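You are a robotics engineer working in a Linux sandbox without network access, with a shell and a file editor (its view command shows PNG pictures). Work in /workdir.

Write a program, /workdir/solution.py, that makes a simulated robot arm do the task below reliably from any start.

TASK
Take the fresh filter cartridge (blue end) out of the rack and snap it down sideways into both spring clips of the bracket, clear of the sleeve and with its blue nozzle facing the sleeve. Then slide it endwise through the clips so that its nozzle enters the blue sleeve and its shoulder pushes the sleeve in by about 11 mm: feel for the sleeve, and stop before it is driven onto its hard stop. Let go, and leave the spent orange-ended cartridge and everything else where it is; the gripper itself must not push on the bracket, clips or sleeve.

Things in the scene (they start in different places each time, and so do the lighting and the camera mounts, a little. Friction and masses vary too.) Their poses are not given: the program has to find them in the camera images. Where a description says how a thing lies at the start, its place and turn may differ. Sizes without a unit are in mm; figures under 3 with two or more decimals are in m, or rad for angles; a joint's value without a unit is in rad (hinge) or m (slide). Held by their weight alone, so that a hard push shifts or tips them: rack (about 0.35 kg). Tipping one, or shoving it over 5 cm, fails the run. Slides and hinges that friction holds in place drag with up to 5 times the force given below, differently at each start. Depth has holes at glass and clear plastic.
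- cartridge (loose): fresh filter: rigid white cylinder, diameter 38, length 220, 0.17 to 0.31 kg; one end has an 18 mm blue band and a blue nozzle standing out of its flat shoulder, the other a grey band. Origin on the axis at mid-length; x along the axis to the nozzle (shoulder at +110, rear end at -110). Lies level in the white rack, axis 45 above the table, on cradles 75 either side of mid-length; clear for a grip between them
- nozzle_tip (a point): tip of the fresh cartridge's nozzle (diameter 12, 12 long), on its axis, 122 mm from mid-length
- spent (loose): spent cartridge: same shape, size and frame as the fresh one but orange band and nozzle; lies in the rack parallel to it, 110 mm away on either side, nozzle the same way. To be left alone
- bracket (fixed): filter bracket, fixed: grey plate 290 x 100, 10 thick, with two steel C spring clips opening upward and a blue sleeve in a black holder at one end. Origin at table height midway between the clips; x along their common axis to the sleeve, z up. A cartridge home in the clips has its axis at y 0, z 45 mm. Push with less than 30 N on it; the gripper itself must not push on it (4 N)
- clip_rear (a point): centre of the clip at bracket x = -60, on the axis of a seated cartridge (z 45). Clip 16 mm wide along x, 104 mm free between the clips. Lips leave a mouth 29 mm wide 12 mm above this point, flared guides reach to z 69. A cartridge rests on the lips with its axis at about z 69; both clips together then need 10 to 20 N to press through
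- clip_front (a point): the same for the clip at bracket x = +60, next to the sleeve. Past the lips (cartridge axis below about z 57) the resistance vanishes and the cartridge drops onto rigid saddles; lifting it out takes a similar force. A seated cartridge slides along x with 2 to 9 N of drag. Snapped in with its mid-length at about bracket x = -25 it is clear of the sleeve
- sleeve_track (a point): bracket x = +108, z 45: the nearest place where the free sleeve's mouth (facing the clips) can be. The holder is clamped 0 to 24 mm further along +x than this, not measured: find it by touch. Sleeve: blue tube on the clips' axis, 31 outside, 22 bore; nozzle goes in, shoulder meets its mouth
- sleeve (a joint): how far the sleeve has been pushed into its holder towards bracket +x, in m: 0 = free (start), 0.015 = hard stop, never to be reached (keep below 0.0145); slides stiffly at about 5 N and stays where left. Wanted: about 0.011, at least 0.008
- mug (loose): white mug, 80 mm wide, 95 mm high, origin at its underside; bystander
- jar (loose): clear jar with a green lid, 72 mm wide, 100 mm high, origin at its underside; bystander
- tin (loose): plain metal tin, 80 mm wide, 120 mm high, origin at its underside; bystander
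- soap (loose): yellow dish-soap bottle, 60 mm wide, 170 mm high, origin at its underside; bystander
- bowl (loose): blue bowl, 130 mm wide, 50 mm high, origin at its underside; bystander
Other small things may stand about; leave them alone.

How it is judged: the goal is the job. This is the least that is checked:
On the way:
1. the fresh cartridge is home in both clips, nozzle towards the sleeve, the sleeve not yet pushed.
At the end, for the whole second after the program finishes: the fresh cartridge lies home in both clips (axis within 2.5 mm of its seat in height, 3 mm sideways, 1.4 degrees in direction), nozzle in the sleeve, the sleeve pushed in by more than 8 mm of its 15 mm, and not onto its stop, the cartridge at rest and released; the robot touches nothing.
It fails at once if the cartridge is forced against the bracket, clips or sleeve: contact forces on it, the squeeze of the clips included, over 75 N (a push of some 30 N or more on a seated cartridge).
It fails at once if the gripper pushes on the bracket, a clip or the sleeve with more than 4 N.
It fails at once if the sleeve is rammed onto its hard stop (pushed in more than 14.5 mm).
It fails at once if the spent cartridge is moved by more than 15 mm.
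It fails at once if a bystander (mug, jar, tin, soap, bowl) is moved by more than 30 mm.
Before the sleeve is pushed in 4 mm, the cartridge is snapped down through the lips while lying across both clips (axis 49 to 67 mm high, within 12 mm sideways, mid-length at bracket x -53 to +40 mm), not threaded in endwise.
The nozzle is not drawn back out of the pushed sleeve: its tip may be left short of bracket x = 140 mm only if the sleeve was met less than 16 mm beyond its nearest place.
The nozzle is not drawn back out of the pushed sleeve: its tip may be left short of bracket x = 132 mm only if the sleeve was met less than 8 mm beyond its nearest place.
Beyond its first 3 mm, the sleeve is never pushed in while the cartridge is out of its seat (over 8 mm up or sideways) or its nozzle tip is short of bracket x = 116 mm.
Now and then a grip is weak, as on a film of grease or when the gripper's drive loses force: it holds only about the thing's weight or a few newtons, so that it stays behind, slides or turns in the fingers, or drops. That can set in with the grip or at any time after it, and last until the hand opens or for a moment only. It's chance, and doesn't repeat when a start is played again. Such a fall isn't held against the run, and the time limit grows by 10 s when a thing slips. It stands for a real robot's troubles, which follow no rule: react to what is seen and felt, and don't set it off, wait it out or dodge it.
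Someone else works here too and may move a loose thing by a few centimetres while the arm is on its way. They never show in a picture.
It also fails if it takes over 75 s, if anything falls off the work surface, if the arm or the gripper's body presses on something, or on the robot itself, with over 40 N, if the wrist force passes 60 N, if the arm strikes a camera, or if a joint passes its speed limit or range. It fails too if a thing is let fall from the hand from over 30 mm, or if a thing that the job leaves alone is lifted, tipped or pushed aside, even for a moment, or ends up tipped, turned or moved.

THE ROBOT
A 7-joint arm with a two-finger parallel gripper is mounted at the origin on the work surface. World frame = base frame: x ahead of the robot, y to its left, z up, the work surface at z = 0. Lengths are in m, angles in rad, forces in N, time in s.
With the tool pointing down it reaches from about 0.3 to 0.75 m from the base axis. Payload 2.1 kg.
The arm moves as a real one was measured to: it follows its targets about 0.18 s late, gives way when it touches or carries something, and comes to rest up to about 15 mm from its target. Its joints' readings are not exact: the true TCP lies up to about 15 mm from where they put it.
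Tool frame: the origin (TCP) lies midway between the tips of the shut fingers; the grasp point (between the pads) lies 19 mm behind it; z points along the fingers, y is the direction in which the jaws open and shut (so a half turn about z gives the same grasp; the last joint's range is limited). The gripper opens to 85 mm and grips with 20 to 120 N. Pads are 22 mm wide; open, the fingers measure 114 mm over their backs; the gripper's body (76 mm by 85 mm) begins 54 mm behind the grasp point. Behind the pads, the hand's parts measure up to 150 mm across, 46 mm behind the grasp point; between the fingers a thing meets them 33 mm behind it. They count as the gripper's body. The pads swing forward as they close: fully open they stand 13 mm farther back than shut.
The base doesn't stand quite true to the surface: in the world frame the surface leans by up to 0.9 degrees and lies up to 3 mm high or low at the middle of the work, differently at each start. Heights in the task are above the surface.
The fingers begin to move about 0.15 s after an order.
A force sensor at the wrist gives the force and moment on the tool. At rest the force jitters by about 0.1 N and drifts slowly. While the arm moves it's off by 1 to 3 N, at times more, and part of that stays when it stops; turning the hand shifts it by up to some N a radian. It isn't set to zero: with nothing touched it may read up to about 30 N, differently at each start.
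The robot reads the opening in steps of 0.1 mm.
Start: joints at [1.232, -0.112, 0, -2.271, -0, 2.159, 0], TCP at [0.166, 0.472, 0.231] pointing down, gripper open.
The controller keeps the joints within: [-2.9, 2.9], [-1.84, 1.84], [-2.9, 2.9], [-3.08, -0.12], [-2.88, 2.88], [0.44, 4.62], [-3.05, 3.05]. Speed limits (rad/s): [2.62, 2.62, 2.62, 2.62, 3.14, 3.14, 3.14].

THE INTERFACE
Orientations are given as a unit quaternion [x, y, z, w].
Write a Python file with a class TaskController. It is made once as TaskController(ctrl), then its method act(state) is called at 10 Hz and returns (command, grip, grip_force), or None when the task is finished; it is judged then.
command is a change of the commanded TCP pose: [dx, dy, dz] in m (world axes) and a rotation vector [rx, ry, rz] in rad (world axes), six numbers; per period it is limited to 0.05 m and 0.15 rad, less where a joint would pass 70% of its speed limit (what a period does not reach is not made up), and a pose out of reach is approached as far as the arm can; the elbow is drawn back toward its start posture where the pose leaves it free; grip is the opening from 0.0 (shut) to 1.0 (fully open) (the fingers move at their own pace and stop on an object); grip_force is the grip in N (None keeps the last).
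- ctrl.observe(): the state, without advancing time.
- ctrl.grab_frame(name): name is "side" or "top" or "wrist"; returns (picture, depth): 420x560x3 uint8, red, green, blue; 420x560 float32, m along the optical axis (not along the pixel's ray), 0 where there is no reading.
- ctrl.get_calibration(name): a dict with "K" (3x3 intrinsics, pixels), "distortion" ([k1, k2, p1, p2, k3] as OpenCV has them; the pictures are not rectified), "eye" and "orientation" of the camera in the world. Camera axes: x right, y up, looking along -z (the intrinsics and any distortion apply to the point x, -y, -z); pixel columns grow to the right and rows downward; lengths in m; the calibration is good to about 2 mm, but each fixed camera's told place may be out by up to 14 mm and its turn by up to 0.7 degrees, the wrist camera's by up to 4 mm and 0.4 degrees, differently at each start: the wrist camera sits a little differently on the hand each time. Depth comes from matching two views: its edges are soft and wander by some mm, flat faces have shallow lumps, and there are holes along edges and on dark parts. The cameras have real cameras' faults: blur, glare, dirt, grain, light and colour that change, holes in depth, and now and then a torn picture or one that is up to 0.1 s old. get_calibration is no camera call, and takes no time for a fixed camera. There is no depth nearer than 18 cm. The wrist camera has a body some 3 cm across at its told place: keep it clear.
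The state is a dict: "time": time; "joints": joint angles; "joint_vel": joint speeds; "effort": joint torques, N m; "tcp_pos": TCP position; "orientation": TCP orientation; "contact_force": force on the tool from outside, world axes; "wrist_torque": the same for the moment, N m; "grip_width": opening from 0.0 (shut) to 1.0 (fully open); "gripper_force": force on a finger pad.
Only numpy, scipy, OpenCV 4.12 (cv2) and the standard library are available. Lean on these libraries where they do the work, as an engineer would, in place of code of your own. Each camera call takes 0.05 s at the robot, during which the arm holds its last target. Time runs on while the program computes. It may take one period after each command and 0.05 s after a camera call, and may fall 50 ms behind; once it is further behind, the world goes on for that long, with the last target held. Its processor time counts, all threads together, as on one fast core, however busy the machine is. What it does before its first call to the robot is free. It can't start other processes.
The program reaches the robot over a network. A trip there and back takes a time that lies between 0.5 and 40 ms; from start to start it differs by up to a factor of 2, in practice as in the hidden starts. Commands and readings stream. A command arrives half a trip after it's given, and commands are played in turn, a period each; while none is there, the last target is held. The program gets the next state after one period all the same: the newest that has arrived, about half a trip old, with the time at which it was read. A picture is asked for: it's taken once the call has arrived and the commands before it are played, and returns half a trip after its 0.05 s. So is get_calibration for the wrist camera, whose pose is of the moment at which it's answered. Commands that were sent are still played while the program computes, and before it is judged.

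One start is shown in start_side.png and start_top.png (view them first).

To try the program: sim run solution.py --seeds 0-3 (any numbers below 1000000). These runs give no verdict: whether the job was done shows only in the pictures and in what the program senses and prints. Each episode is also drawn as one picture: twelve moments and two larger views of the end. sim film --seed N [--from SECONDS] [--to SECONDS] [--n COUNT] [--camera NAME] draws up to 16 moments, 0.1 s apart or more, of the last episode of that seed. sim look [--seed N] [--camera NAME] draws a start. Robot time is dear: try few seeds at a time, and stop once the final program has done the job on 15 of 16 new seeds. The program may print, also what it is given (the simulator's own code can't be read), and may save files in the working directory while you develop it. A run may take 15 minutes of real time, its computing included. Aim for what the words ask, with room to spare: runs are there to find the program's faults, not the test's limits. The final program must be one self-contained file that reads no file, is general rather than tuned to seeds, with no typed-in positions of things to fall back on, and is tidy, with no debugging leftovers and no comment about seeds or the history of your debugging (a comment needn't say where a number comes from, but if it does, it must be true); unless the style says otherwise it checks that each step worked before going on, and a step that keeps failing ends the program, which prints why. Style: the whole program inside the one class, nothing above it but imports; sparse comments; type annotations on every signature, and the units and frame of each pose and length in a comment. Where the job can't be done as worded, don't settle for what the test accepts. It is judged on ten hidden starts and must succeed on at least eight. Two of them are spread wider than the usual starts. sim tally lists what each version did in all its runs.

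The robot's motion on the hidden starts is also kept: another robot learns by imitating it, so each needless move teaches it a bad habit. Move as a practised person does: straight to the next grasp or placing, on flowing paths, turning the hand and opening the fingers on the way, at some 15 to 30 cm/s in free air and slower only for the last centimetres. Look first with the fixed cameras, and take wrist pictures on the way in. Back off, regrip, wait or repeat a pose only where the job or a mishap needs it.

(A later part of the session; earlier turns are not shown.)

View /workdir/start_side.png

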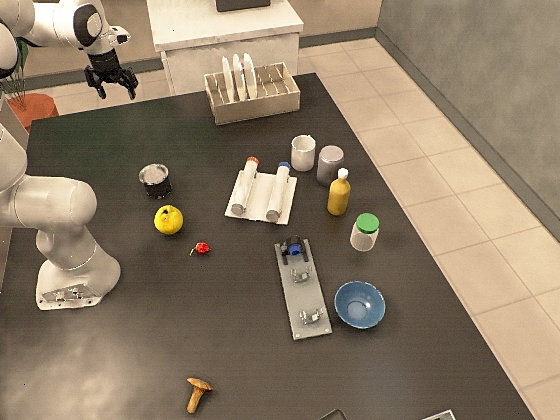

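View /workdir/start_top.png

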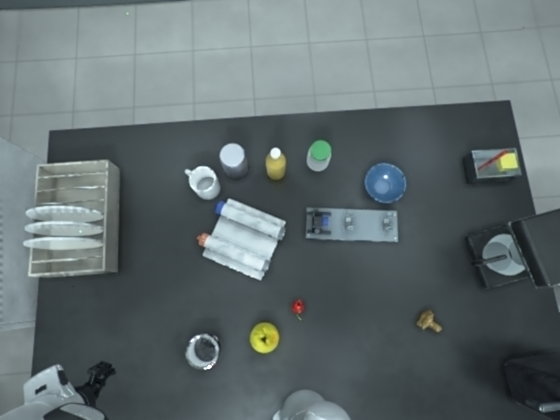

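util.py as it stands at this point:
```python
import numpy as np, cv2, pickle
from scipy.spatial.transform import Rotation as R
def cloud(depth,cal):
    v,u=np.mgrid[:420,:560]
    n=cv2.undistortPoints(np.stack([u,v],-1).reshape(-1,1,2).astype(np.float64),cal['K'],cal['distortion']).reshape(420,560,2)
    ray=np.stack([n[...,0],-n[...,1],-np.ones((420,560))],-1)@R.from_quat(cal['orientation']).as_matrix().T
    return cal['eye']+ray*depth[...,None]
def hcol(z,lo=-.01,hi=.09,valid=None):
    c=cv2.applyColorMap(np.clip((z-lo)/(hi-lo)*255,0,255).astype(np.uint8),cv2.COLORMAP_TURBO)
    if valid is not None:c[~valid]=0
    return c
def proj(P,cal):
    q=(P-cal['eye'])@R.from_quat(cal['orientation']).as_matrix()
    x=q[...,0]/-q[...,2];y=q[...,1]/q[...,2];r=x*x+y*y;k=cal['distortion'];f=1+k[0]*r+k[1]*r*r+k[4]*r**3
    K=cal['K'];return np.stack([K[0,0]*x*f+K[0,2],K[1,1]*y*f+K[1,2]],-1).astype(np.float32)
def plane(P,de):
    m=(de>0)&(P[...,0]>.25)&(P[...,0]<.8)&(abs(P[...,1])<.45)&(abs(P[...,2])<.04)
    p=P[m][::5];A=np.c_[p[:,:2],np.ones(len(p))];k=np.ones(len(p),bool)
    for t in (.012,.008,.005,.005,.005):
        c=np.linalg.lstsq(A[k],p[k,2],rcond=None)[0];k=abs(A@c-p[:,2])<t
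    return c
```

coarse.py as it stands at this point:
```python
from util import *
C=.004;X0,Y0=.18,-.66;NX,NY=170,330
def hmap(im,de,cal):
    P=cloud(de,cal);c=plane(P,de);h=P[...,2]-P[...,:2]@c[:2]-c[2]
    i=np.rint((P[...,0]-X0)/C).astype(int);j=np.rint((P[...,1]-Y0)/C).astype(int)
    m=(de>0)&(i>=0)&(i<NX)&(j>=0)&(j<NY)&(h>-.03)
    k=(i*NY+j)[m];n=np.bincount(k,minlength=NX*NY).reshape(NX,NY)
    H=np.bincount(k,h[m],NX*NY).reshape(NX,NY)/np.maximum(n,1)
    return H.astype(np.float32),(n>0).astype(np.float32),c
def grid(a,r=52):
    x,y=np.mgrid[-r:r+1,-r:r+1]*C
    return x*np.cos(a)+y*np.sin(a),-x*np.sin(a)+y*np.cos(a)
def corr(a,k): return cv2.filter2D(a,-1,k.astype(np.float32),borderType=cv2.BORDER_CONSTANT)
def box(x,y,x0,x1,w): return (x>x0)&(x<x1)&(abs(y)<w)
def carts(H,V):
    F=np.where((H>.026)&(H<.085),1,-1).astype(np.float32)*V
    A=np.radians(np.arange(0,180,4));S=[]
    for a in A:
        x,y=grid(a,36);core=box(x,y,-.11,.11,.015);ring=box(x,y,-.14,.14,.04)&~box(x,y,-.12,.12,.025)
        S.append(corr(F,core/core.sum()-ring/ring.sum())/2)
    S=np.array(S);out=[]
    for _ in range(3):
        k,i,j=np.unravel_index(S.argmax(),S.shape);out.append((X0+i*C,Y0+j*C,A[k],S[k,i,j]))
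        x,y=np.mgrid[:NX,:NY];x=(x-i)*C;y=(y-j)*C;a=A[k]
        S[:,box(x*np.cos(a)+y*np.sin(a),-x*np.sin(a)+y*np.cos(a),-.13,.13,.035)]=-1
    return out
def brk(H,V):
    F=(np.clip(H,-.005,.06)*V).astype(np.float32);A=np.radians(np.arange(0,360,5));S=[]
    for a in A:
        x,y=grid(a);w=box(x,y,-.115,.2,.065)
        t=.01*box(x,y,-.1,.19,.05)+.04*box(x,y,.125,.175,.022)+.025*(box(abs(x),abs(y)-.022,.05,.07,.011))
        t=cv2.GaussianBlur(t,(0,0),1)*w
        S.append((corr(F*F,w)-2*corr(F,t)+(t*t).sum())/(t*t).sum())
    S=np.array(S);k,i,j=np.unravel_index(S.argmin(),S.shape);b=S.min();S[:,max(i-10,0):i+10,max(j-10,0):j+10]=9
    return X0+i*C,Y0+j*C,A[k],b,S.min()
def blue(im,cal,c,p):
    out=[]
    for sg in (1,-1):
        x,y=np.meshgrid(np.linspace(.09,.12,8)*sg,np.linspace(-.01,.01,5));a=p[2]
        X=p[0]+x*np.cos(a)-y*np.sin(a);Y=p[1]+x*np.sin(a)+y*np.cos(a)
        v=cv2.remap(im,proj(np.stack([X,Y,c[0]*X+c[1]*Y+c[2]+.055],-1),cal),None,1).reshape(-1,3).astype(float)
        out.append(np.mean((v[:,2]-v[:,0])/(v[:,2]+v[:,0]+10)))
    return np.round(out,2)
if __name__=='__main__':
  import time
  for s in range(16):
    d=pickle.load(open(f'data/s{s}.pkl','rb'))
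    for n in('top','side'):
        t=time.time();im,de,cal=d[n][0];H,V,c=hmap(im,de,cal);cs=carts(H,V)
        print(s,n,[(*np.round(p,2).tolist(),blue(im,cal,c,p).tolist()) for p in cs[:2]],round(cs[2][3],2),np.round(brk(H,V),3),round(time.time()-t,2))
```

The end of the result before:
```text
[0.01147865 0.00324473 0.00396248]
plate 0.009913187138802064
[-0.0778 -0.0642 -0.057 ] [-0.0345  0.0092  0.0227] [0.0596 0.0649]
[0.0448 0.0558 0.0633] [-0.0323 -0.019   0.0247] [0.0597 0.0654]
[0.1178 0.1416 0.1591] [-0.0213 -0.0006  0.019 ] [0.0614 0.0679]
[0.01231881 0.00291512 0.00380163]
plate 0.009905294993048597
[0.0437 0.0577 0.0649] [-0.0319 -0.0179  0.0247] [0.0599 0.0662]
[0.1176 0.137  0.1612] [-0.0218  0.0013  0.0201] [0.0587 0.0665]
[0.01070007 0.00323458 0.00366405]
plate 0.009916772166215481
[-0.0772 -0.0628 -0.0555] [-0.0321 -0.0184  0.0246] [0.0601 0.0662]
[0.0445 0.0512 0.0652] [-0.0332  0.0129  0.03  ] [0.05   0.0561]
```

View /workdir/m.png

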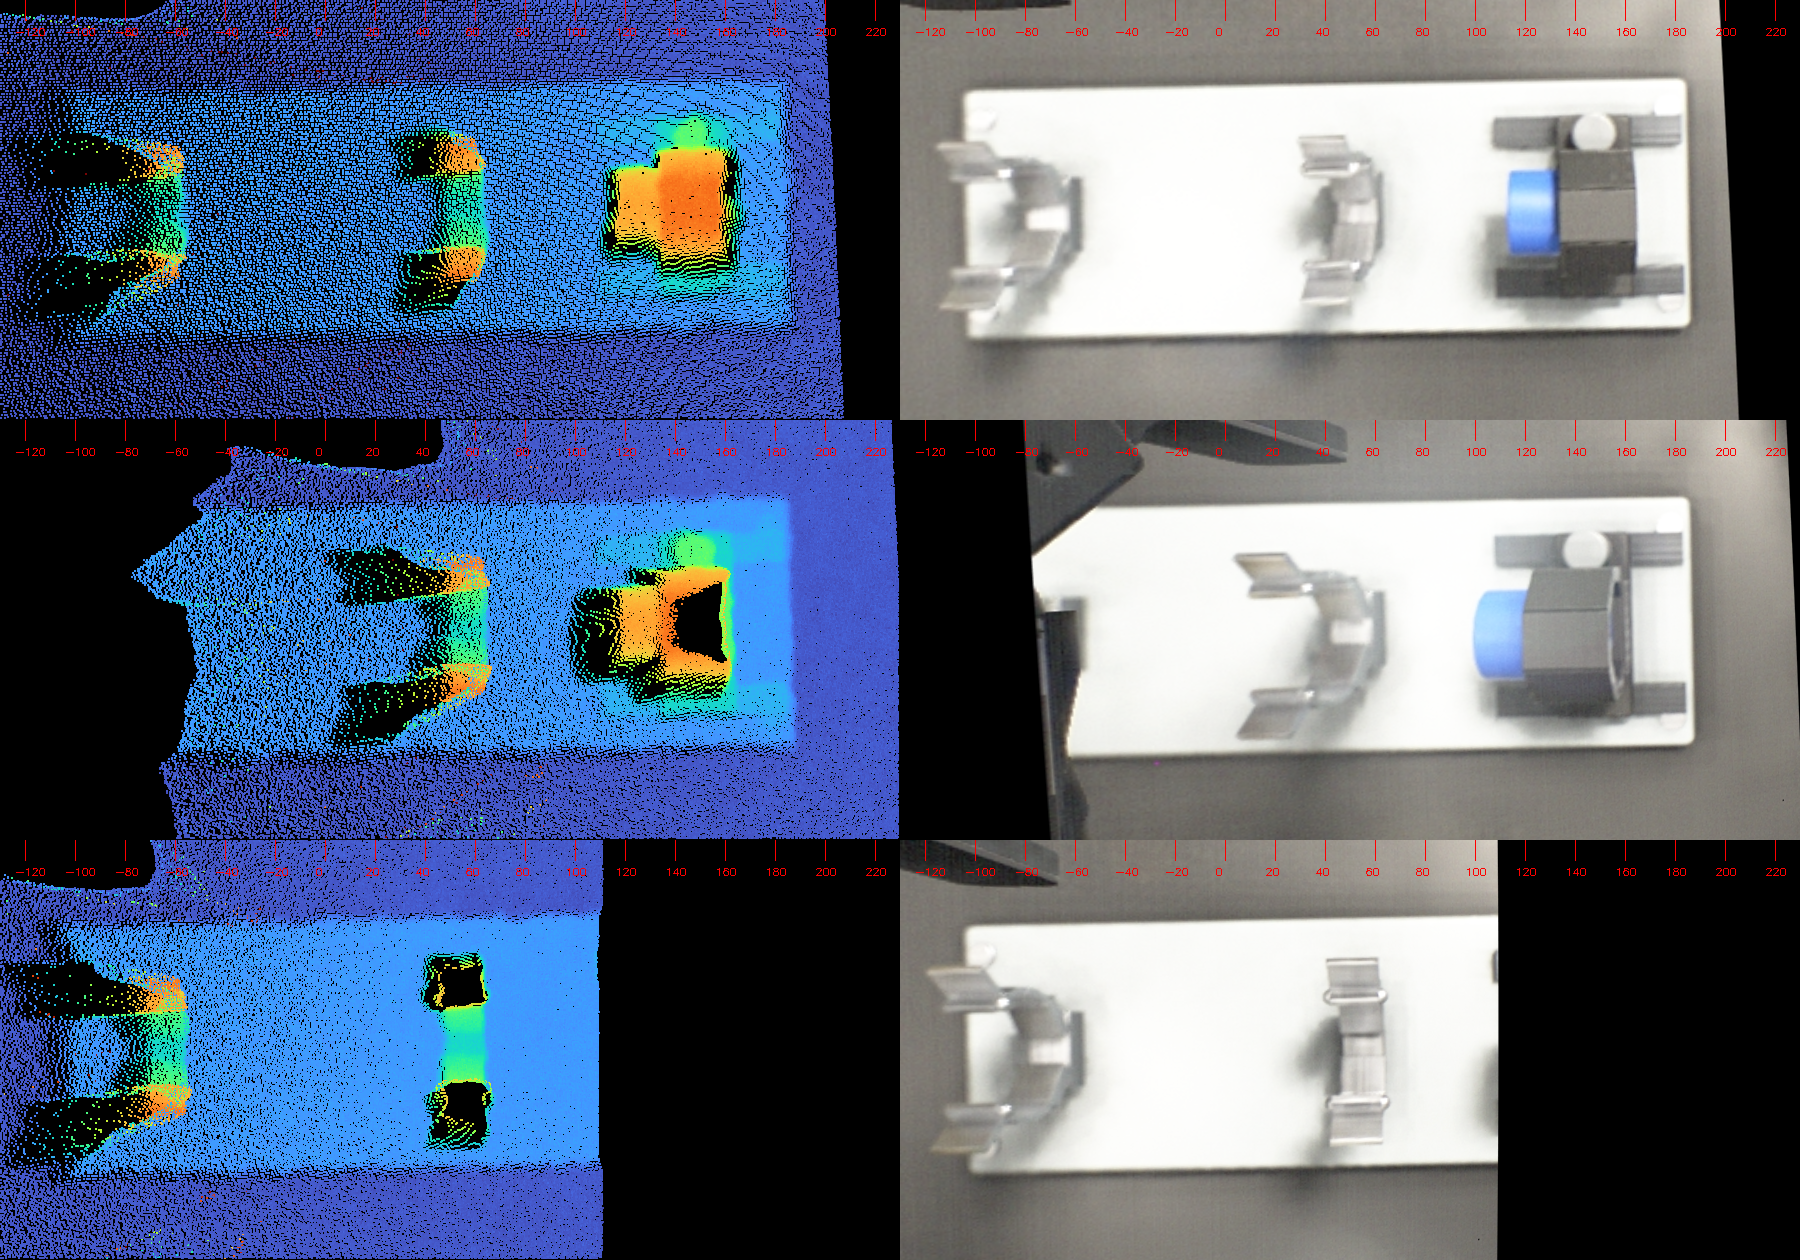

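```bash
cd /workdir; python3 -c "
from util import *
from scipy.optimize import nnls
L,F=pickle.load(open('data/ex0.pkl','rb'))
d=pickle.load(open(f'data/s0.pkl','rb'));st=d['st'];cal=d['wrist'][0][2];Rt=R.from_quat(st['orientation'])
e=Rt.inv().apply(cal['eye']-st['tcp_pos']);Rc=Rt.inv()*R.from_quat(cal['orientation'])
for f in F[8:14]:
  _,im,de,cal,a,b,c=f;o=[]
  for s in (a,b):
    Rt=R.from_quat(s['orientation']);k=dict(cal,eye=s['tcp_pos']+Rt.apply(e),orientation=(Rt*Rc).as_quat());P=cloud(de,k)
    m=(de>0)&(im[...,0].astype(int)-im[...,2]>70)&(abs(P[...,0]-.45)<.04)&(abs(P[...,1])<.05)&(P[...,2]>.04);o.append(P[m].mean(0).round(4))
  print(o,round(b['time']-a['time'],3))
T=np.array([l[0]['time'] for l in L]);C=np.array([l[1] for l in L]);M=np.array([l[0]['tcp_pos'] for l in L])
# issue time of each command
Ti=np.r_[T[1:]-.1,T[-1]]
tt=np.ravel(np.c_[Ti,Ti+.0999]);cc=np.repeat(np.r_[C[:1],C],2,0)[1:-1]
D=np.arange(0,.5,.05)
A=np.stack([np.concatenate([np.diff(np.interp(T-dd,tt,cc[:,k])) for k in range(3)]) for dd in D],1);y=np.concatenate([np.diff(M[:,k]) for k in range(3)])
w,r=nnls(A,y);print(np.c_[D,w].round(2),w@D/w.sum(),r/len(y)**.5)
T=[]
for s in range(16):
  d=pickle.load(open(f'data/s{s}.pkl','rb'));im,de,cal=d['wrist'][0]
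  l=[];r=[]
  for v in range(292,325):
    z=np.flatnonzero(cv2.medianBlur((de==0).astype(np.uint8),5)[v]);l.append(z[z<310].max());r.append(z[z>310].min())
  print(s,np.median(l),np.median(r),(np.median(l)+np.median(r))/2,np.median(r)-np.median(l),(de[:250]==0).mean().round(3))
  g=(255*(im[250:380,130:500,::-1]/255.)**.6).astype(np.uint8);T.append(np.hstack([g,np.dstack([(de[250:380,130:500]>0)*np.uint8(255)]*3)]))
cv2.imwrite('m.png',np.hstack([np.vstack(T[:8]),np.vstack(T[8:])]))
"
```

View /workdir/m.png

```text
[array([ 0.4441, -0.0028,  0.0619]), array([ 0.4449, -0.0208,  0.0644])] 0.092
[array([ 0.4422, -0.0071,  0.062 ]), array([ 0.4432, -0.0221,  0.0657])] 0.1
[array([ 0.4412, -0.0107,  0.0618]), array([ 0.4411, -0.0178,  0.0639])] 0.092
[array([ 0.4407, -0.014 ,  0.063 ]), array([ 0.4406, -0.0144,  0.0631])] 0.092
[array([ 0.4406, -0.0148,  0.0632]), array([ 0.4406, -0.0146,  0.0632])] 0.1
[array([ 0.4403, -0.0144,  0.0629]), array([ 0.4403, -0.0142,  0.0629])] 0.092
[[0.   0.  ]
 [0.05 0.  ]
 [0.1  0.06]
 [0.15 0.  ]
 [0.2  0.45]
 [0.25 0.  ]
 [0.3  0.25]
 [0.35 0.23]
 [0.4  0.  ]
 [0.45 0.  ]] 0.25330624697727117 0.0008009412236612824
0 217.0 428.0 322.5 211.0 0.005
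1 209.0 417.0 313.0 208.0 0.013
2 217.0 423.0 320.0 206.0 0.005
3 213.0 425.0 319.0 212.0 0.006
4 213.0 421.0 317.0 208.0 0.006
5 217.0 426.0 321.5 209.0 0.018
6 217.0 430.0 323.5 213.0 0.005
7 211.0 422.0 316.5 211.0 0.005
8 211.0 421.0 316.0 210.0 0.005
9 219.0 428.0 323.5 209.0 0.005
10 208.0 417.0 312.5 209.0 0.006
11 218.0 425.0 321.5 207.0 0.006
12 212.0 426.0 319.0 214.0 0.012
13 219.0 431.0 325.0 212.0 0.007
14 216.0 426.0 321.0 210.0 0.005
15 203.0 418.0 310.5 215.0 0.006
```

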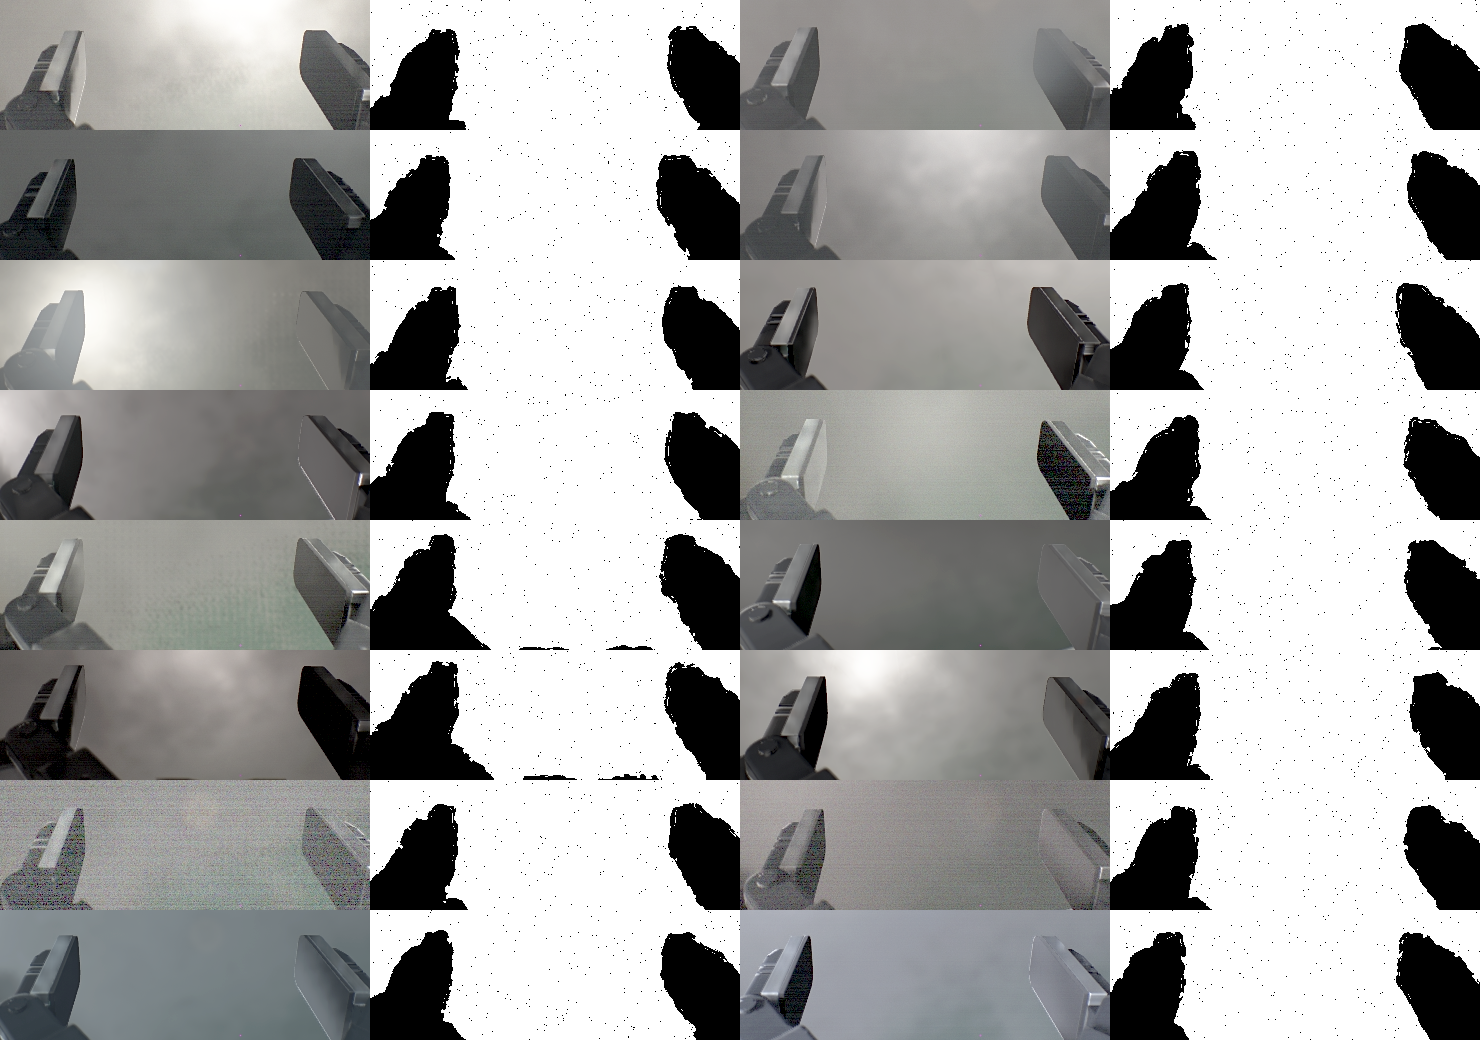

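```bash
cd /workdir; cat > p_head.py <<'E'
from collections.abc import Callable, Generator
from types import SimpleNamespace as View
from typing import Any

import cv2
import numpy as np
from scipy.optimize import least_squares
from scipy.spatial.transform import Rotation


class TaskController:
    """Moves the fresh cartridge from the rack into the clips and slides it into the sleeve.

    Units are m, rad, N and s. A pose is a 4x4 matrix and a "six" is (x, y, z, roll, pitch, yaw),
    both in the world frame unless stated. The hand frame lies at the grasp point, with x towards
    the wrist camera and z towards the wrist. Cartridge and bracket frames are the task's.
    """

    Steps = Generator[np.ndarray, None, Any]

    DT = 0.1
    RADIUS = 0.019
    BAND_X = 0.092  # m, cartridge frame: where the white body meets the blue band
    SEAT_Z = 0.045  # m, bracket frame: axis of a seated cartridge
    PLATE = (-0.100, 0.190, 0.050, 0.010)  # m, bracket frame: rear x, front x, half width, top z
    CELL = 0.004  # m, cell of the height maps
    TOOL = np.array([[-1, 0, 0, 0], [0, 1, 0, 0], [0, 0, -1, -0.019], [0, 0, 0, 1.0]])  # hand frame

E
cat > p_geo.py <<'E'
    # ---- geometry

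    @staticmethod
    def _pose(x: float = 0, y: float = 0, z: float = 0,
              roll: float = 0, pitch: float = 0, yaw: float = 0) -> np.ndarray:
        pose = np.eye(4)
        pose[:3, :3] = Rotation.from_euler("xyz", [roll, pitch, yaw]).as_matrix()
        pose[:3, 3] = x, y, z
        return pose

    @staticmethod
    def _quat_pose(position: np.ndarray, quat: np.ndarray) -> np.ndarray:
        pose = np.eye(4)
        pose[:3, :3] = Rotation.from_quat(quat).as_matrix()
        pose[:3, 3] = position
        return pose

    @staticmethod
    def _six(pose: np.ndarray, near_yaw: float = 0.0) -> np.ndarray:
        six = np.r_[pose[:3, 3], Rotation.from_matrix(pose[:3, :3]).as_euler("xyz")]
        six[5] = near_yaw + (six[5] - near_yaw + np.pi) % (2 * np.pi) - np.pi
        return six

    @staticmethod
    def _apply(pose: np.ndarray, points: np.ndarray) -> np.ndarray:
        return points @ pose[:3, :3].T + pose[:3, 3]

    @staticmethod
    def _local(pose: np.ndarray, points: np.ndarray) -> np.ndarray:
        return (points - pose[:3, 3]) @ pose[:3, :3]

    def _hand_of(self, state: dict) -> np.ndarray:
        return self._quat_pose(state["tcp_pos"], state["orientation"]) @ self.TOOL

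    # ---- cameras

    def _camera(self, name: str) -> View:
        """Calibration with a ray per pixel; its pose has OpenCV's axes (y down, z ahead)."""
        cal = self.ctrl.get_calibration(name)
        pixels = np.mgrid[:420, :560][::-1].reshape(2, -1).T.astype(np.float32)
        flat = cv2.undistortPoints(pixels[:, None], cal["K"], cal["distortion"])
        rays = np.dstack([flat.reshape(420, 560, 2), np.ones((420, 560), np.float32)])
        pose = self._quat_pose(cal["eye"], cal["orientation"]) @ self._pose(roll=np.pi)
        return View(K=cal["K"], lens=cal["distortion"], rays=rays, pose=pose)

    def _view(self, camera: View, pose: np.ndarray, picture: np.ndarray, depth: np.ndarray,
              stride: int) -> View:
        reach, rays = depth[::stride, ::stride], camera.rays[::stride, ::stride]
        points = self._apply(pose, rays[reach > 0] * reach[reach > 0, None])
        return View(camera=camera, pose=pose, picture=picture.astype(np.float32), depth=depth,
                    points=points)

    def _sample(self, view: View, image: np.ndarray, points: np.ndarray) -> np.ndarray:
        """The image's values at a 2-D array of world points, NaN outside the picture."""
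        seen = self._local(view.pose, points)
        flat = seen[..., :2] / np.maximum(seen[..., 2:], 1e-3)
        r2, lens, K = (flat ** 2).sum(-1, keepdims=True), view.camera.lens, view.camera.K
        pixels = flat * (1 + r2 * (lens[0] + r2 * (lens[1] + r2 * lens[4]))) * np.diag(K)[:2]
        pixels = np.clip(pixels + K[:2, 2], -9, 999).astype(np.float32)
        return cv2.remap(image, pixels, None, cv2.INTER_LINEAR, borderValue=(np.nan,) * 3)

    @staticmethod
    def _holes(depth: np.ndarray) -> np.ndarray:
        return cv2.medianBlur((depth == 0).astype(np.uint8), 5)

    @staticmethod
    def _fit_plane(points: np.ndarray) -> np.ndarray | None:
        """(a, b, c) of the dominant near-level plane z = a x + b y + c."""
        points = points[np.abs(points[:, 2]) < 0.04]
        if len(points) < 300:
            return None
        points = points[::len(points) // 3000 + 1]
        basis = np.c_[points[:, :2], np.ones(len(points))]
        plane = np.array([0, 0, np.percentile(points[:, 2], 35)])
        for scale in (0.008, 0.005, 0.003, 0.003, 0.002, 0.002, 0.002, 0.002):
            weight = 1 / (1 + ((points[:, 2] - basis @ plane) / scale) ** 2)
            plane = np.linalg.lstsq(basis * weight[:, None], points[:, 2] * weight, rcond=None)[0]
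        return plane

    def _height_map(self, view: View, low: np.ndarray, high: np.ndarray) -> View | None:
        """Heights above the table between two world xy corners."""
        points = view.points[((view.points[:, :2] > low) & (view.points[:, :2] < high)).all(1)]
        plane = self._fit_plane(points)
        if plane is None:
            return None
        rise = points[:, 2] - points[:, :2] @ plane[:2] - plane[2]
        points, rise = points[rise > -0.03], rise[rise > -0.03]
        shape = ((high - low) / self.CELL).astype(int) + 1
        cells = np.ravel_multi_index(((points[:, :2] - low) / self.CELL).astype(int).T, shape)
        count = np.bincount(cells, minlength=shape.prod())
        height = np.bincount(cells, rise, shape.prod()) / np.maximum(count, 1)
        return View(height=height.reshape(shape).astype(np.float32), plane=plane,
                    seen=count.reshape(shape) > 0, origin=low + self.CELL / 2)

    def _map_pose(self, chart: View, cell: tuple, rise: float, yaw: float) -> np.ndarray:
        xy = chart.origin + np.array(cell) * self.CELL
        return self._pose(*xy, xy @ chart.plane[:2] + chart.plane[2] + rise, yaw=yaw)

    def _stencil(self, yaw: float, reach: float) -> tuple[np.ndarray, np.ndarray]:
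        """Distance along and away from a line of this heading, for a square of map cells."""
        n = round(reach / self.CELL)
        x, y = np.mgrid[-n:n + 1, -n:n + 1] * self.CELL
        return x * np.cos(yaw) + y * np.sin(yaw), np.abs(y * np.cos(yaw) - x * np.sin(yaw))

    @staticmethod
    def _correlate(image: np.ndarray, kernel: np.ndarray) -> np.ndarray:
        return cv2.filter2D(image.astype(np.float32), -1, kernel.astype(np.float32),
                            borderType=cv2.BORDER_CONSTANT)

    # ---- finding the cartridge

    def _search_cartridge(self, view: View, chart: View, yaws: np.ndarray) -> np.ndarray | None:
        """Pose of the cartridge-sized ridge that has a blue end."""
        raised = np.where((chart.height > 0.024) & (chart.height < 0.1), 1, -1) * chart.seen
        scores = []
        for yaw in yaws:
            x, y = np.abs(self._stencil(yaw, 0.144))
            core = (x < 0.11) & (y < 0.015)
            ring = (x < 0.14) & (y < 0.04) & ((x > 0.12) | (y > 0.025))
            scores.append(self._correlate(raised, core / core.sum() - ring / ring.sum()) / 2)
        scores = np.array(scores)
        best, best_blue = None, 0.035
        for _ in range(3):
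            k, i, j = np.unravel_index(scores.argmax(), scores.shape)
            if scores[k, i, j] < 0.5:
                break
            u, v = np.indices(chart.seen.shape) - np.array([i, j])[:, None, None]
            along = np.abs(u * np.cos(yaws[k]) + v * np.sin(yaws[k])) * self.CELL
            across = np.abs(v * np.cos(yaws[k]) - u * np.sin(yaws[k])) * self.CELL
            scores[:, (along < 0.14) & (across < 0.035)] = 0
            top = np.median(chart.height[(along < 0.1) & (across < 0.01) & chart.seen])
            for yaw in (yaws[k], yaws[k] + np.pi):
                pose = self._map_pose(chart, (i, j), top - self.RADIUS + 0.002, yaw)
                shift, blue = self._find_band(view, pose, 0.02)
                if blue > best_blue:
                    best, best_blue = pose @ self._pose(shift), blue
        return best

    def _find_band(self, view: View, cartridge: np.ndarray, span: float) -> tuple[float, float]:
        """Shift along the axis that puts the band's edge where it is seen, and its blueness."""
        step, side = 0.00025, 16
        eye = self._local(cartridge, view.pose[:3, 3])
        shifts = np.arange(-span - 0.02, span + 0.01, step)
        x, turn = np.meshgrid(self.BAND_X + shifts,
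                              np.arctan2(eye[1], eye[2]) + np.linspace(-0.6, 0.6, 15))
        skin = np.dstack([x, self.RADIUS * np.sin(turn), self.RADIUS * np.cos(turn)])
        colour = self._sample(view, view.picture, self._apply(cartridge, skin)).mean(0)
        red = colour[:, 0]
        blue = (colour[:, 2] - red) / (colour[:, 2] + red + 10)
        places = np.flatnonzero((np.abs(shifts) <= span)[:-side])
        means = np.convolve(blue, np.ones(side) / side, "valid")
        rise = np.nan_to_num(means[places] - means[places - side], nan=-1)
        edge = places[rise.argmax()]
        near = slice(edge - side, edge + side)
        fall = np.maximum(np.nan_to_num(-np.diff(red[near])), 1e-6) ** 2
        band = blue[edge + 6:edge + 56]
        if rise.max() <= 0:
            return 0.0, 0.0
        return (float(np.average(shifts[near][1:] - step / 2, weights=fall)),
                float(np.nanmedian(band) - np.nanmedian(blue[edge - 70:edge - 6])))

    def _fit_cartridge(self, view: View, guess: np.ndarray) -> np.ndarray | None:
        """Refines a pose: the axis from depth, the place along it from the band."""
        pose = guess
        for margin in (0.016, 0.006):
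            p = self._local(pose, view.points)
            p = p[(np.abs(p[:, 0]) < 0.1) & (p[:, 2] > 0.012 - margin)
                  & (np.hypot(p[:, 1], p[:, 2]) < self.RADIUS + margin)]
            if len(p) < 300 or p[:, 0].std() < 0.025:
                return None
            x, y, z = p[::len(p) // 800 + 1].T
            fit = least_squares(
                lambda q: np.hypot(y - q[0] - q[1] * x, z - q[2] + q[3] * x) - self.RADIUS,
                [np.median(y), 0, np.median(z) - 0.015, 0], loss="soft_l1", f_scale=0.001,
                x_scale=[1, 10, 1, 10], max_nfev=12)
            pose = pose @ self._pose(y=fit.x[0], yaw=fit.x[1], z=fit.x[2], pitch=fit.x[3])
        shift, blue = self._find_band(view, pose, 0.025)
        if np.median(np.abs(fit.fun)) > 0.0015 or blue < 0.08:
            return None
        return pose @ self._pose(shift)

    # ---- finding the bracket

    def _search_bracket(self, chart: View) -> np.ndarray | None:
        """Pose at which plate, clips and holder best explain the height map."""
        rear, front, half, top = self.PLATE
        height = np.clip(chart.height, -0.005, 0.06)
        yaws, costs = np.radians(np.arange(0, 360, 6)), []
        for yaw in yaws:
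            x, y = self._stencil(yaw, 0.212)
            window = (x > rear - 0.015) & (x < front + 0.01) & (y < half + 0.015)
            model = (top * ((x > rear) & (x < front) & (y < half))
                     + 0.04 * ((np.abs(x - 0.145) < 0.025) & (y < 0.022))
                     + 0.025 * ((np.abs(np.abs(x) - 0.06) < 0.01) & (np.abs(y - 0.022) < 0.011)))
            model = cv2.GaussianBlur(model, (0, 0), 1) * window
            costs.append(1 + (self._correlate(height ** 2, window)
                              - 2 * self._correlate(height, model)) / (model ** 2).sum())
        k, i, j = np.unravel_index(np.argmin(costs), np.shape(costs))
        return self._map_pose(chart, (i, j), 0, yaws[k]) if costs[k][i, j] < 0.6 else None

    @staticmethod
    def _peak(values: np.ndarray) -> float:
        """Index of the maximum, to a fraction."""
        k = int(np.clip(values.argmax(), 1, len(values) - 2))
        before, at, after = values[k - 1:k + 2]
        return k + float(np.clip((after - before) / (2 * (2 * at - before - after) + 1e-9), -1, 1))

    def _fit_bracket(self, view: View, guess: np.ndarray) -> tuple[np.ndarray, bool] | None:
        """Refines a pose on the plate's outline; the flag says that an end of it was seen."""
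        rear, front, half, top = self.PLATE
        p = self._local(guess, view.points)
        x, y = p[:, 0], np.abs(p[:, 1])
        on_plate = (y < half - 0.012) & (x > rear + 0.01) & (x < 0.1)
        on_table = (y > half + 0.012) & (y < 0.14) & (x > rear - 0.03) & (x < front + 0.03)
        plane = self._fit_plane((p - np.outer(on_plate, [0, 0, top]))[on_plate | on_table])
        if plane is None:
            return None
        pose = guess @ self._pose(z=plane[2], roll=plane[1], pitch=-plane[0])

        # Brightness and height both step up onto the plate. They are resampled at 1 mm.
        rise = (view.camera.rays @ (pose[:3, 2] @ view.pose[:3, :3]) * view.depth
                + self._local(pose, view.pose[:3, 3])[2])
        hidden = self._holes(view.depth) | ((view.depth > 0) & (rise > 0.025))
        relief = cv2.medianBlur(np.where(view.depth > 0, rise, top / 2).astype(np.float32), 3)
        layers = np.dstack([np.log(view.picture.mean(2) + 10), np.clip(relief / top, 0, 1) / 3])
        layers[cv2.dilate(hidden, np.ones((5, 5), np.uint8)) > 0] = np.nan
        along, across = np.arange(-135, 226), np.arange(-85, 86)
        gx, gy = np.meshgrid(along / 1000, across / 1000)

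        def slopes(frame: np.ndarray, axis: int) -> np.ndarray:
            grid = self._apply(frame, np.dstack([gx, gy, np.full_like(gx, top)]))
            flat = cv2.GaussianBlur(self._sample(view, layers, grid), (5, 5), 1)
            slope = np.nan_to_num(np.gradient(flat, axis=axis))
            return np.tanh(slope / 0.1).sum(2).astype(np.float32)

        slope, turns, sums = slopes(pose, 0), np.arange(-0.1, 0.101, 0.004), []
        for turn in turns:
            shear = np.array([[1, 0, 0], [-turn, 1, -turn * along[0]]])
            sums.append(cv2.warpAffine(slope, shear, slope.shape[::-1])[:, 40:-40].sum(1))
        sums, width = np.array(sums), round(2000 * half)
        right, left = sums[:, :-width], -sums[:, width:]
        score = right + left
        k, j = np.unravel_index(score.argmax(), score.shape)
        if score[k, j] < 80 or min(right[k, j], left[k, j]) < 15:
            return None
        pose = pose @ self._pose(y=(across[0] + self._peak(score[k])) / 1000 + half,
                                 yaw=turns[0] + 0.004 * self._peak(score.max(1)))

        sums, length = slopes(pose, 1)[np.abs(across) < 48].sum(0), round(1000 * (front - rear))
        score = sums[:-length] - sums[length:]
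        if score.max() < 25:
            return pose, False
        return pose @ self._pose((along[0] + self._peak(score)) / 1000 - rear), True

E
cat > t1.py <<'E'
from util import *
import time
ns={};exec(open('p_head.py').read()+open('p_geo.py').read(),ns);T=ns['TaskController'];t=T()
np.set_printoptions(precision=1,suppress=True,linewidth=200)
class C:
    def get_calibration(s,n):return s.cal
t.ctrl=C()
def view(f,stride):
    t.ctrl.cal=f[2];c=t._camera('x');return t._view(c,c.pose,f[0],f[1],stride)
def f6(p): return None if p is None else t._six(p)*np.r_[[1e3]*3,[57.3]*3]
if __name__=='__main__':
  for s in range(16):
    d=pickle.load(open(f'data/s{s}.pkl','rb'))
    for n in('top','side'):
        v=view(d[n][0],1);t0=time.time();ch=t._height_map(v,np.array([.2,-.64]),np.array([.84,.64]))
        c=t._search_cartridge(v,ch,np.radians(np.arange(0,180,5)));b=t._search_bracket(ch);r=t._fit_bracket(v,b) if b is not None else None
        print(s,n,f6(c),f6(b),r and (f6(r[0]),r[1]),round(time.time()-t0,2))
        if s==0 and n=='top':c0,b0=c,r[0]
  L,F=pickle.load(open('data/ex0.pkl','rb'))
  for f in F:
    v=view(f[1:4],2);t0=time.time();r=t._fit_bracket(v,b0);t1=time.time();print(f[0],f6(t._fit_cartridge(v,c0)),r and (f6(r[0]),r[1]),round(t1-t0,3),round(time.time()-t1,3))
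E
OMP_NUM_THREADS=1 python3 t1.py
```

```text
0 top [561.6 -81.9  48.9   0.    0.   95. ] [514.  274.    8.1   0.    0.   72. ] (array([509.3, 273.6,   7.3,   0.7,  -0.5,  70.3]), True) 0.83
0 side [551.  -75.9  36.1   0.    0.  100. ] [494.  282.   -2.2   0.    0.   72. ] (array([491.2, 275.4,  -1. ,   1.1,  -0.2,  70.7]), True) 0.78
1 top [382.7 354.3  42.2   0.    0.   95. ] [ 478.  -150.    -8.3    0.     0.   108. ] (array([ 478.1, -146.5,   -8.3,    0.5,   -0.9,  108. ]), True) 0.82
1 side [390.  326.2  39.1   0.    0.  100. ] [ 490.  -170.    -4.2    0.     0.   108. ] (array([ 487.4, -172.3,   -4. ,    0.8,   -0. ,  107.8]), True) 0.75
2 top [ 519.2 -218.6   44.5    0.     0.    70. ] [542. 198.   5.   0.   0.  72.] (array([542.7, 195.9,   5. ,   0. ,  -0.9,  73.4]), True) 0.77
2 side [ 515.6 -208.5   42.1    0.     0.    70. ] [542.  210.    5.4   0.    0.   72. ] None 0.57
3 top [601.6 161.   50.8   0.    0.   85. ] [ 566.  -330.     7.3    0.     0.    96. ] (array([ 558.9, -328. ,    7.7,   -0.8,    0.2,   93.5]), True) 0.59
3 side [606.  170.1  33.8   0.    0.   80. ] [ 562.  -318.    -7.3    0.     0.    90. ] (array([ 564.2, -321.7,   -7.7,   -0.9,    0.3,   93.1]), True) 0.69
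4 top [ 425.6 -272.9   35.     0.     0.    55. ] [590. 118. -12.   0.   0.  72.] (array([585.1, 112. , -12.7,   0.7,  -0. ,  72. ]), True) 0.71
4 side [ 424.1 -272.7   42.9    0.     0.    55. ] [590.  122.   -2.6   0.    0.   72. ] (array([584.8, 110.6,  -1.7,   1.1,  -0. ,  72.9]), True) 0.72
5 top [540.9 308.   46.6   0.    0.   80. ] [ 466.  -294.    -2.6    0.     0.    84. ] (array([ 460.7, -288.9,   -2.9,    0.4,   -0.6,   80.9]), True) 0.75
5 side [534.3 315.9  53.7   0.    0.   80. ] [ 466.  -290.    -3.5    0.     0.    84. ] (array([ 462.9, -291.3,   -3.2,    0.5,   -1.2,   81.5]), True) 0.76
6 top [566.4 -96.6  46.8   0.    0.   75. ] [434.  266.    1.9   0.    0.   84. ] (array([435.5, 270.2,   1.8,   0.4,   0.6,  85.5]), True) 0.77
6 side [574.4 -84.8  51.4   0.    0.   70. ] [446.  278.    9.9   0.    0.   84. ] (array([449.5, 276.7,  10.7,   0.8,  -0.1,  85. ]), True) 0.77
7 top [567.9 282.7  48.8   0.    0.  120. ] [ 450.  -166.    -0.9    0.     0.    78. ] (array([ 451.7, -168. ,   -1.2,   -0.7,   -0.9,   79.5]), True) 0.66
7 side [454.8 253.5  37.4   0.    0.  120. ] [ 446.  -146.    -8.3    0.     0.    78. ] (array([ 446.7, -156.8,   -7.9,    0.1,   -0.6,   79.6]), True) 0.67
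8 top [ 557.7 -230.6   51.9    0.     0.    95. ] [446.  242.    7.4   0.    0.  102. ] (array([443. , 238.6,   7. ,   0.4,   0. , 101.2]), True) 0.76
8 side [ 554.5 -236.3   38.6    0.     0.    95. ] [438.  238.   -8.9   0.    0.  102. ] (array([439.1, 233.5,  -9.7,   0.3,   0.2, 101.2]), True) 0.75
9 top [594.1 265.5  43.9   0.    0.  100. ] [ 478.  -262.     3.9    0.     0.   102. ] (array([ 473.6, -258.7,    3.9,    0.7,    0.4,  100.7]), True) 0.77
9 side [568.9 276.1  32.5   0.    0.  100. ] [ 458.  -250.    -8.6    0.     0.   102. ] (array([ 454.8, -255. ,   -8.6,    0.7,   -0.4,  101.6]), True) 0.74
10 top [ 434.3 -275.    50.     0.     0.   105. ] [510.  230.   12.6   0.    0.   78. ] (array([504.7, 228.3,  12.9,   1. ,  -0.6,  75.4]), True) 0.74
10 side [ 537.6 -205.6   51.5    0.     0.   105. ] [506.  250.   14.7   0.    0.   78. ] (array([500.6, 242.3,  14.2,   0.6,  -1.1,  75.8]), True) 0.56
11 top [ 506.9 -122.8   45.4    0.     0.    75. ] [446.  270.   -1.9   0.    0.   72. ] (array([444.6, 263.3,  -1.8,   0.1,   0.2,  71.6]), True) 0.54
11 side [ 519.5 -123.2   49.3    0.     0.    75. ] [466. 274.   4.   0.   0.  72.] (array([461.7, 263.9,   3.2,  -0.6,  -0.1,  71.4]), True) 0.61
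12 top [563.8 305.9  43.1   0.    0.   75. ] [ 506.  -134.    -1.3    0.     0.    78. ] (array([ 501.5, -134.5,   -1.9,   -1.1,   -0.4,   76.9]), True) 0.7
12 side [545.7 304.7  44.2   0.    0.   75. ] [ 498.  -130.     3.1    0.     0.    78. ] (array([ 493.2, -138.2,    2.3,   -0.2,    0.5,   77.9]), True) 0.61
13 top [509.5 268.2  59.2   0.    0.   85. ] [ 530.  -170.    13.1    0.     0.    78. ] (array([ 535.6, -161.9,   12.4,   -0.1,   -0.3,   80.1]), True) 0.57
13 side [489.9 260.7  51.3   0.    0.   85. ] [ 514.  -174.     4.5    0.     0.    78. ] (array([ 515.9, -173.4,    4.5,    1.4,   -0.4,   80.4]), True) 0.59
14 top [619.1 183.9  36.2   0.    0.  100. ] [ 602.  -218.    -4.9    0.     0.   108. ] (array([ 595.8, -222. ,   -4.8,   -0. ,    0.5,  104.9]), True) 0.71
14 side [615.1 161.7  37.9   0.    0.  105. ] [ 598.  -230.    -3.1    0.     0.   108. ] (array([ 593.7, -236.4,   -2.6,   -0.5,    0.9,  104.6]), True) 0.73
15 top [ 422.3 -346.7   40.     0.     0.    85. ] [602.  226.    3.1   0.    0.   72. ] (array([600.7, 230. ,   4. ,   0.4,  -0.5,  71.9]), True) 0.58
15 side [ 413.  -345.4   29.8    0.     0.    85. ] [598.  230.   -8.9   0.    0.   72. ] (array([596.9, 228.9,  -7.6,  -0.5,  -0.5,  72. ]), True) 0.57
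b None (array([510.5, 266.1,  10.7,  -0.5,  -0.4,  71. ]), True) 0.041 0.001
b None (array([510.4, 267.4,  10.8,  -0.6,  -0.4,  71. ]), True) 0.041 0.001
b None (array([508.5, 268.1,   9.9,  -0.5,  -0.4,  71.1]), True) 0.044 0.001
mv None (array([511.1, 265.6,  10.1,  -0.6,  -0.3,  70.7]), True) 0.041 0.001
mv None (array([513.7, 257.6,  12.5,  -0.6,  -0.3,  71.5]), True) 0.042 0.001
mv None (array([510.8, 249.4,  13. ,  -0.6,  -0.2,  72.1]), True) 0.039 0.001
mv None (array([508.2, 246.9,  12.3,  -0.6,  -0. ,  72.4]), True) 0.041 0.001
mv [ 568.  -109.1   58.4   -0.     0.7   98.8] None 0.031 0.014
mv [ 563.4 -108.6   56.5   -0.     0.6   98.7] None 0.032 0.01
mv [ 561.8 -105.7   56.5   -0.     0.6   98.3] None 0.001 0.008
mv [ 559.2 -100.1   54.2    0.     0.6   97.7] None 0.001 0.009
mv [558.4 -93.8  51.8  -0.    0.5  97.5] None 0.002 0.009
mv [558.3 -93.7  51.8  -0.    0.5  97.4] None 0.002 0.009
mv [558.3 -93.7  51.8  -0.    0.6  97.3] None 0.001 0.009
c [558.2 -93.9  51.8  -0.    0.6  97.4] None 0.001 0.008
c [558.4 -92.   51.6   0.    0.6  97.5] None 0.001 0.009
```

```bash
cd /workdir; cat > p_mot.py <<'E'
    def __init__(self, ctrl: Any) -> None:
        self.ctrl = ctrl
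        self.opening = 1.0
        self.at = np.zeros(6)
        self.steps = self._job()

    def act(self, state: dict) -> tuple[np.ndarray, float, float] | None:
        self._sense(state)
        command = next(self.steps, None)
        return None if command is None else (command, self.opening, 100.0)

    def _sense(self, state: dict) -> None:
        self.state = state
        self.hand = self._hand_of(state)
        self.at = self._six(self.hand, self.at[5])

    def _heading(self, pose):
        return self._six(pose, np.arctan2(pose[1, 3], pose[0, 3]) + np.pi - 0.35)

    def _look(self) -> View:
        before = self.ctrl.observe()
        picture, depth = self.ctrl.grab_frame("wrist")
        self._sense(self.ctrl.observe())
        share = min(0.045 / max(self.state["time"] - before["time"], 0.045), 1)
        then = self.at + share * (self._six(self._hand_of(before), self.at[5]) - self.at)
        view = self._view(self.wrist, self._pose(*then) @ self.mount, picture, depth, 2)
        view.hand = self._pose(*then)
        view.velocity = (self.at - then)[:3] / 0.045
        return view

    def _send(self, learn=0.5) -> np.ndarray:
        now = self.state["time"]
        times, targets = zip(*self.sent)
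        played = np.searchsorted(times, now - np.linspace(0.14, 0.36, 12), "right") - 1
        expected = np.mean([targets[max(k, 0)] for k in played], 0)
        self.sag += learn * (self.at - expected - self.sag)
        step = self.ref - self.sag - targets[-1]
        step /= max(1, np.linalg.norm(step[:3]) / 0.045, np.linalg.norm(step[3:]) / 0.148)
        self.sent = self.sent[-8:] + [(now, targets[-1] + step)]
        old, new = (self._pose(*six) @ self.TOOL for six in (targets[-1], targets[-1] + step))
        turn = Rotation.from_matrix(new[:3, :3] @ old[:3, :3].T).as_rotvec()
        return np.r_[new[:3, 3] - old[:3, 3], turn]

    def _steer(self, goal, height, pace=1.0, climb=0.2):
        gap = goal - self.ref
        gap[2] = 0
        left = max(np.linalg.norm(gap[:2]) / 0.26, np.linalg.norm(gap[3:]) / 1.35, 1e-6)
        self.pace = min(pace, self.pace + 0.25, np.sqrt(left / 0.3), left / 0.13)
        self.ref += gap * self.pace * self.DT / left
        gap = height - self.ref[2]
        wanted = np.sign(gap) * min(climb, np.sqrt(0.6 * abs(gap)), abs(gap) / 0.13)
        self.climb = np.clip(wanted, min(self.climb, 0) - 0.07, max(self.climb, 0) + 0.07)
        self.ref[2] += self.climb * self.DT
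        return self._send()

    def _miss(self, goal):
        gap = goal - self.at
        return np.linalg.norm(gap[:2]) + 0.1 * abs(gap[5])

    def _job(self):
        top = self._camera("top")
        view = self._view(top, top.pose, *self.ctrl.grab_frame("top"), 1)
        self.wrist = self._camera("wrist")
        self.mount = np.linalg.inv(self.hand) @ self.wrist.pose
        holes = self._holes(self._look().depth)[292:325]
        left = np.median(310 - holes[:, 310::-1].argmax(1)); right = np.median(310 + holes[:, 310:].argmax(1))
        self.mount = self.mount @ self._pose(-((left + right) / 2 - 319.4) * 0.146 / 370)
        chart = self._height_map(view, np.array([.2, -.64]), np.array([.84, .64]))
        self.cartridge = self._search_cartridge(view, chart, np.radians(np.arange(0, 180, 5)))
        self.bracket = self._fit_bracket(view, self._search_bracket(chart))[0]
        self._sense(self.ctrl.observe())
        self.at = self._heading(self.hand)
        self.ref, self.sag, self.sent, self.pace, self.climb = self.at.copy(), np.zeros(6), [(-1, self.at.copy())], 0, 0
        self.tag = 'approach'; self.opening = .8
        last = 0; fixed = False
        while True:
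            goal = self._heading(self.cartridge); miss = self._miss(goal)
            if miss < .1 and self.state['time'] > last + .29 and self.at[2] - goal[2] > .065:
                v = self._look(); last = self.state['time']
                c = self._fit_cartridge(v, self.cartridge)
                if c is not None: self.cartridge = c; fixed = True
            clear = (min(.18, .085 + .8 * miss) if miss > .012 or not fixed else 0)
            if miss < .003 and abs(self.at[2] - goal[2]) < .002: break
            yield self._steer(goal, goal[2] + clear, climb=.12)
        self.tag = 'close'; self.opening = 0
        for _ in range(8): yield self._steer(goal, goal[2])
        self._look()
        held = self._six(np.linalg.inv(self.hand) @ self.cartridge); print(held)
        held = self._pose(held[0], 0, held[2], 0, held[4])
        self.tag = 'carry'; z0 = self.at[2]
        while True:
            goal = self._heading(self.bracket @ self._pose(-.024, 0, self.SEAT_Z) @ np.linalg.inv(held)); miss = self._miss(goal)
            if (miss < .1 or self.at[2] > z0 + .03) and self.state['time'] > last + .29:
                v = self._look(); last = self.state['time']
                if miss < .15:
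                    c = self._fit_bracket(v, self.bracket)
                    if c is not None: self.bracket = c[0]; print(last, self._six(c[0]).round(4), c[1])
            clear = min(.1, .06 + miss) if miss > .004 else .032
            if miss < .003 and self.at[2] - goal[2] < .04: break
            yield self._steer(goal, goal[2] + clear, pace=np.clip((self.ref[2] - z0 - .02) / .05, 0, 1))
        self.tag = 'press'; zero = self.state['contact_force'].copy()
        for i in range(40):
            f = self.state['contact_force'] - zero
            if self.at[2] - goal[2] < .002 and f[2] > 4 or f[2] > 27: break
            self.ref[2] -= .003
            yield self._send(0)
        self.tag = 'ease'
        for i in range(10):
            f = self.state['contact_force'] - zero
            self.ref[:3] += f * .00015
            yield self._send(0)
        self._look()
        self.tag = 'slide'; ax = self.bracket[:3, 0]
        for i in range(100):
            f = self.state['contact_force'] - zero
            x = self._local(self.bracket, self.at[:3])[0] + held[0, 3]
            if x > .021 or -f @ ax > 28: break
            self.ref[:3] += ax * .0015 + (f - ax * (f @ ax)) * .0001
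            yield self._send(0)
        self.tag = 'stop'
        for i in range(6): yield self._send(0)
        self._look()
        for i in range(6):
            f = self.state['contact_force'] - zero
            self.ref[:3] += f * .00015
            yield self._send(0)
        self.tag = 'open'; self.opening = .7
        for i in range(6): yield self._send(0)
        self.tag = 'up'; goal = self.at.copy(); goal[2] += .13; self.ref = self.at.copy(); self.sag = self.at - self.sent[-1][1]
        for i in range(15): yield self._steer(goal, goal[2])
        print(self._six(self._fit_bracket(self._look(), self.bracket)[0]).round(4))
E
cat > p_dbg.py <<'E'

import pickle, time
_Base = TaskController
class TaskController(_Base):
    def __init__(s, c):
        s.log=[]; s.fr=[]; s.tag=''; s.name=f'/workdir/data/r_{time.time_ns()}.pkl'; super().__init__(c)
    def _look(s):
        v=super()._look(); s.fr.append(dict(tag=s.tag,t=s.state['time'],pic=v.picture.astype(np.uint8),depth=v.depth,pose=v.pose,hand=v.hand,cart=getattr(s,'cartridge',None),br=getattr(s,'bracket',None))); return v
    def act(s, st):
        try: r=super().act(st)
        except Exception:
            import traceback; print(traceback.format_exc()); r=None
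        if hasattr(s,'ref'): s.log.append(dict(tag=s.tag,st=s.state,at=s.at.copy(),ref=s.ref.copy(),cmd=s.sent[-1][1].copy(),br=s.bracket,cart=s.cartridge,op=s.opening))
        if r is None or st['time']>72: pickle.dump((s.log,s.fr,s.wrist.K,s.wrist.lens),open(s.name,'wb'))
        return r
E
cat > go.sh <<'E'
#!/bin/bash
cd /workdir; cat p_head.py p_geo.py p_mot.py p_dbg.py > dev.py
for s in "$@"; do sim run dev.py --seeds $s-$s | grep -v '^1 run'; mv data/r_*.pkl data/run$s.pkl; done
E
chmod +x go.sh
cat > show.py <<'E'
from util import *
import sys
np.set_printoptions(precision=1,suppress=True,linewidth=200,formatter={'float':lambda v:'%6.1f'%v})
L,F,K,D=pickle.load(open(f'data/run{sys.argv[1]}.pkl','rb'))
tags=sys.argv[2].split(',') if len(sys.argv)>2 else None
z=None;pt=None
for l in L:
    if l['tag']!=pt and l['tag'] in('approach','close','press','pick','carry'): z=l['st']['contact_force'];zt=l['st']['wrist_torque']
    pt=l['tag']
    if z is None: z=l['st']['contact_force'];zt=l['st']['wrist_torque']
    if tags and l['tag'] not in tags: continue
    B=l['cart'] if l['tag'] in('approach','close','pick') else l['br'];Rm=B[:3,:3];yaw=np.arctan2(Rm[1,0],Rm[0,0])
    print('%5.2f %-6s'%(l['st']['time'],l['tag'][:6]),(l['at'][:3]-B[:3,3])@Rm*1e3,'%5.1f %5.1f'%(np.degrees(l['at'][4]+Rm[2,0]),np.degrees((l['at'][5]-yaw+np.pi)%(2*np.pi)-np.pi)),'cmd',(l['cmd'][:3]-l['at'][:3])@Rm*1e3,'F',(l['st']['contact_force']-z)@Rm,'M',((l['st']['wrist_torque']-zt)@Rm*10),'%.1f %.0f'%(l['st']['grip_width']*85,l['st']['gripper_force']))
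E
./go.sh 0; python3 show.py 0
python3 -c "
from util import *
L,F,K,D=pickle.load(open('data/run0.pkl','rb'))
T=[]
for f in F[-15:]:
    a=f['pic'][...,::-1].copy();cv2.putText(a,'%s %.1f'%(f['tag'],f['t']),(5,20),0,.7,(0,0,255),2);T.append(a)
while len(T)%3:T.append(T[0]*0)
cv2.imwrite('m.png',np.vstack([np.hstack(T[i:i+3]) for i in range(0,len(T),3)]))"
```

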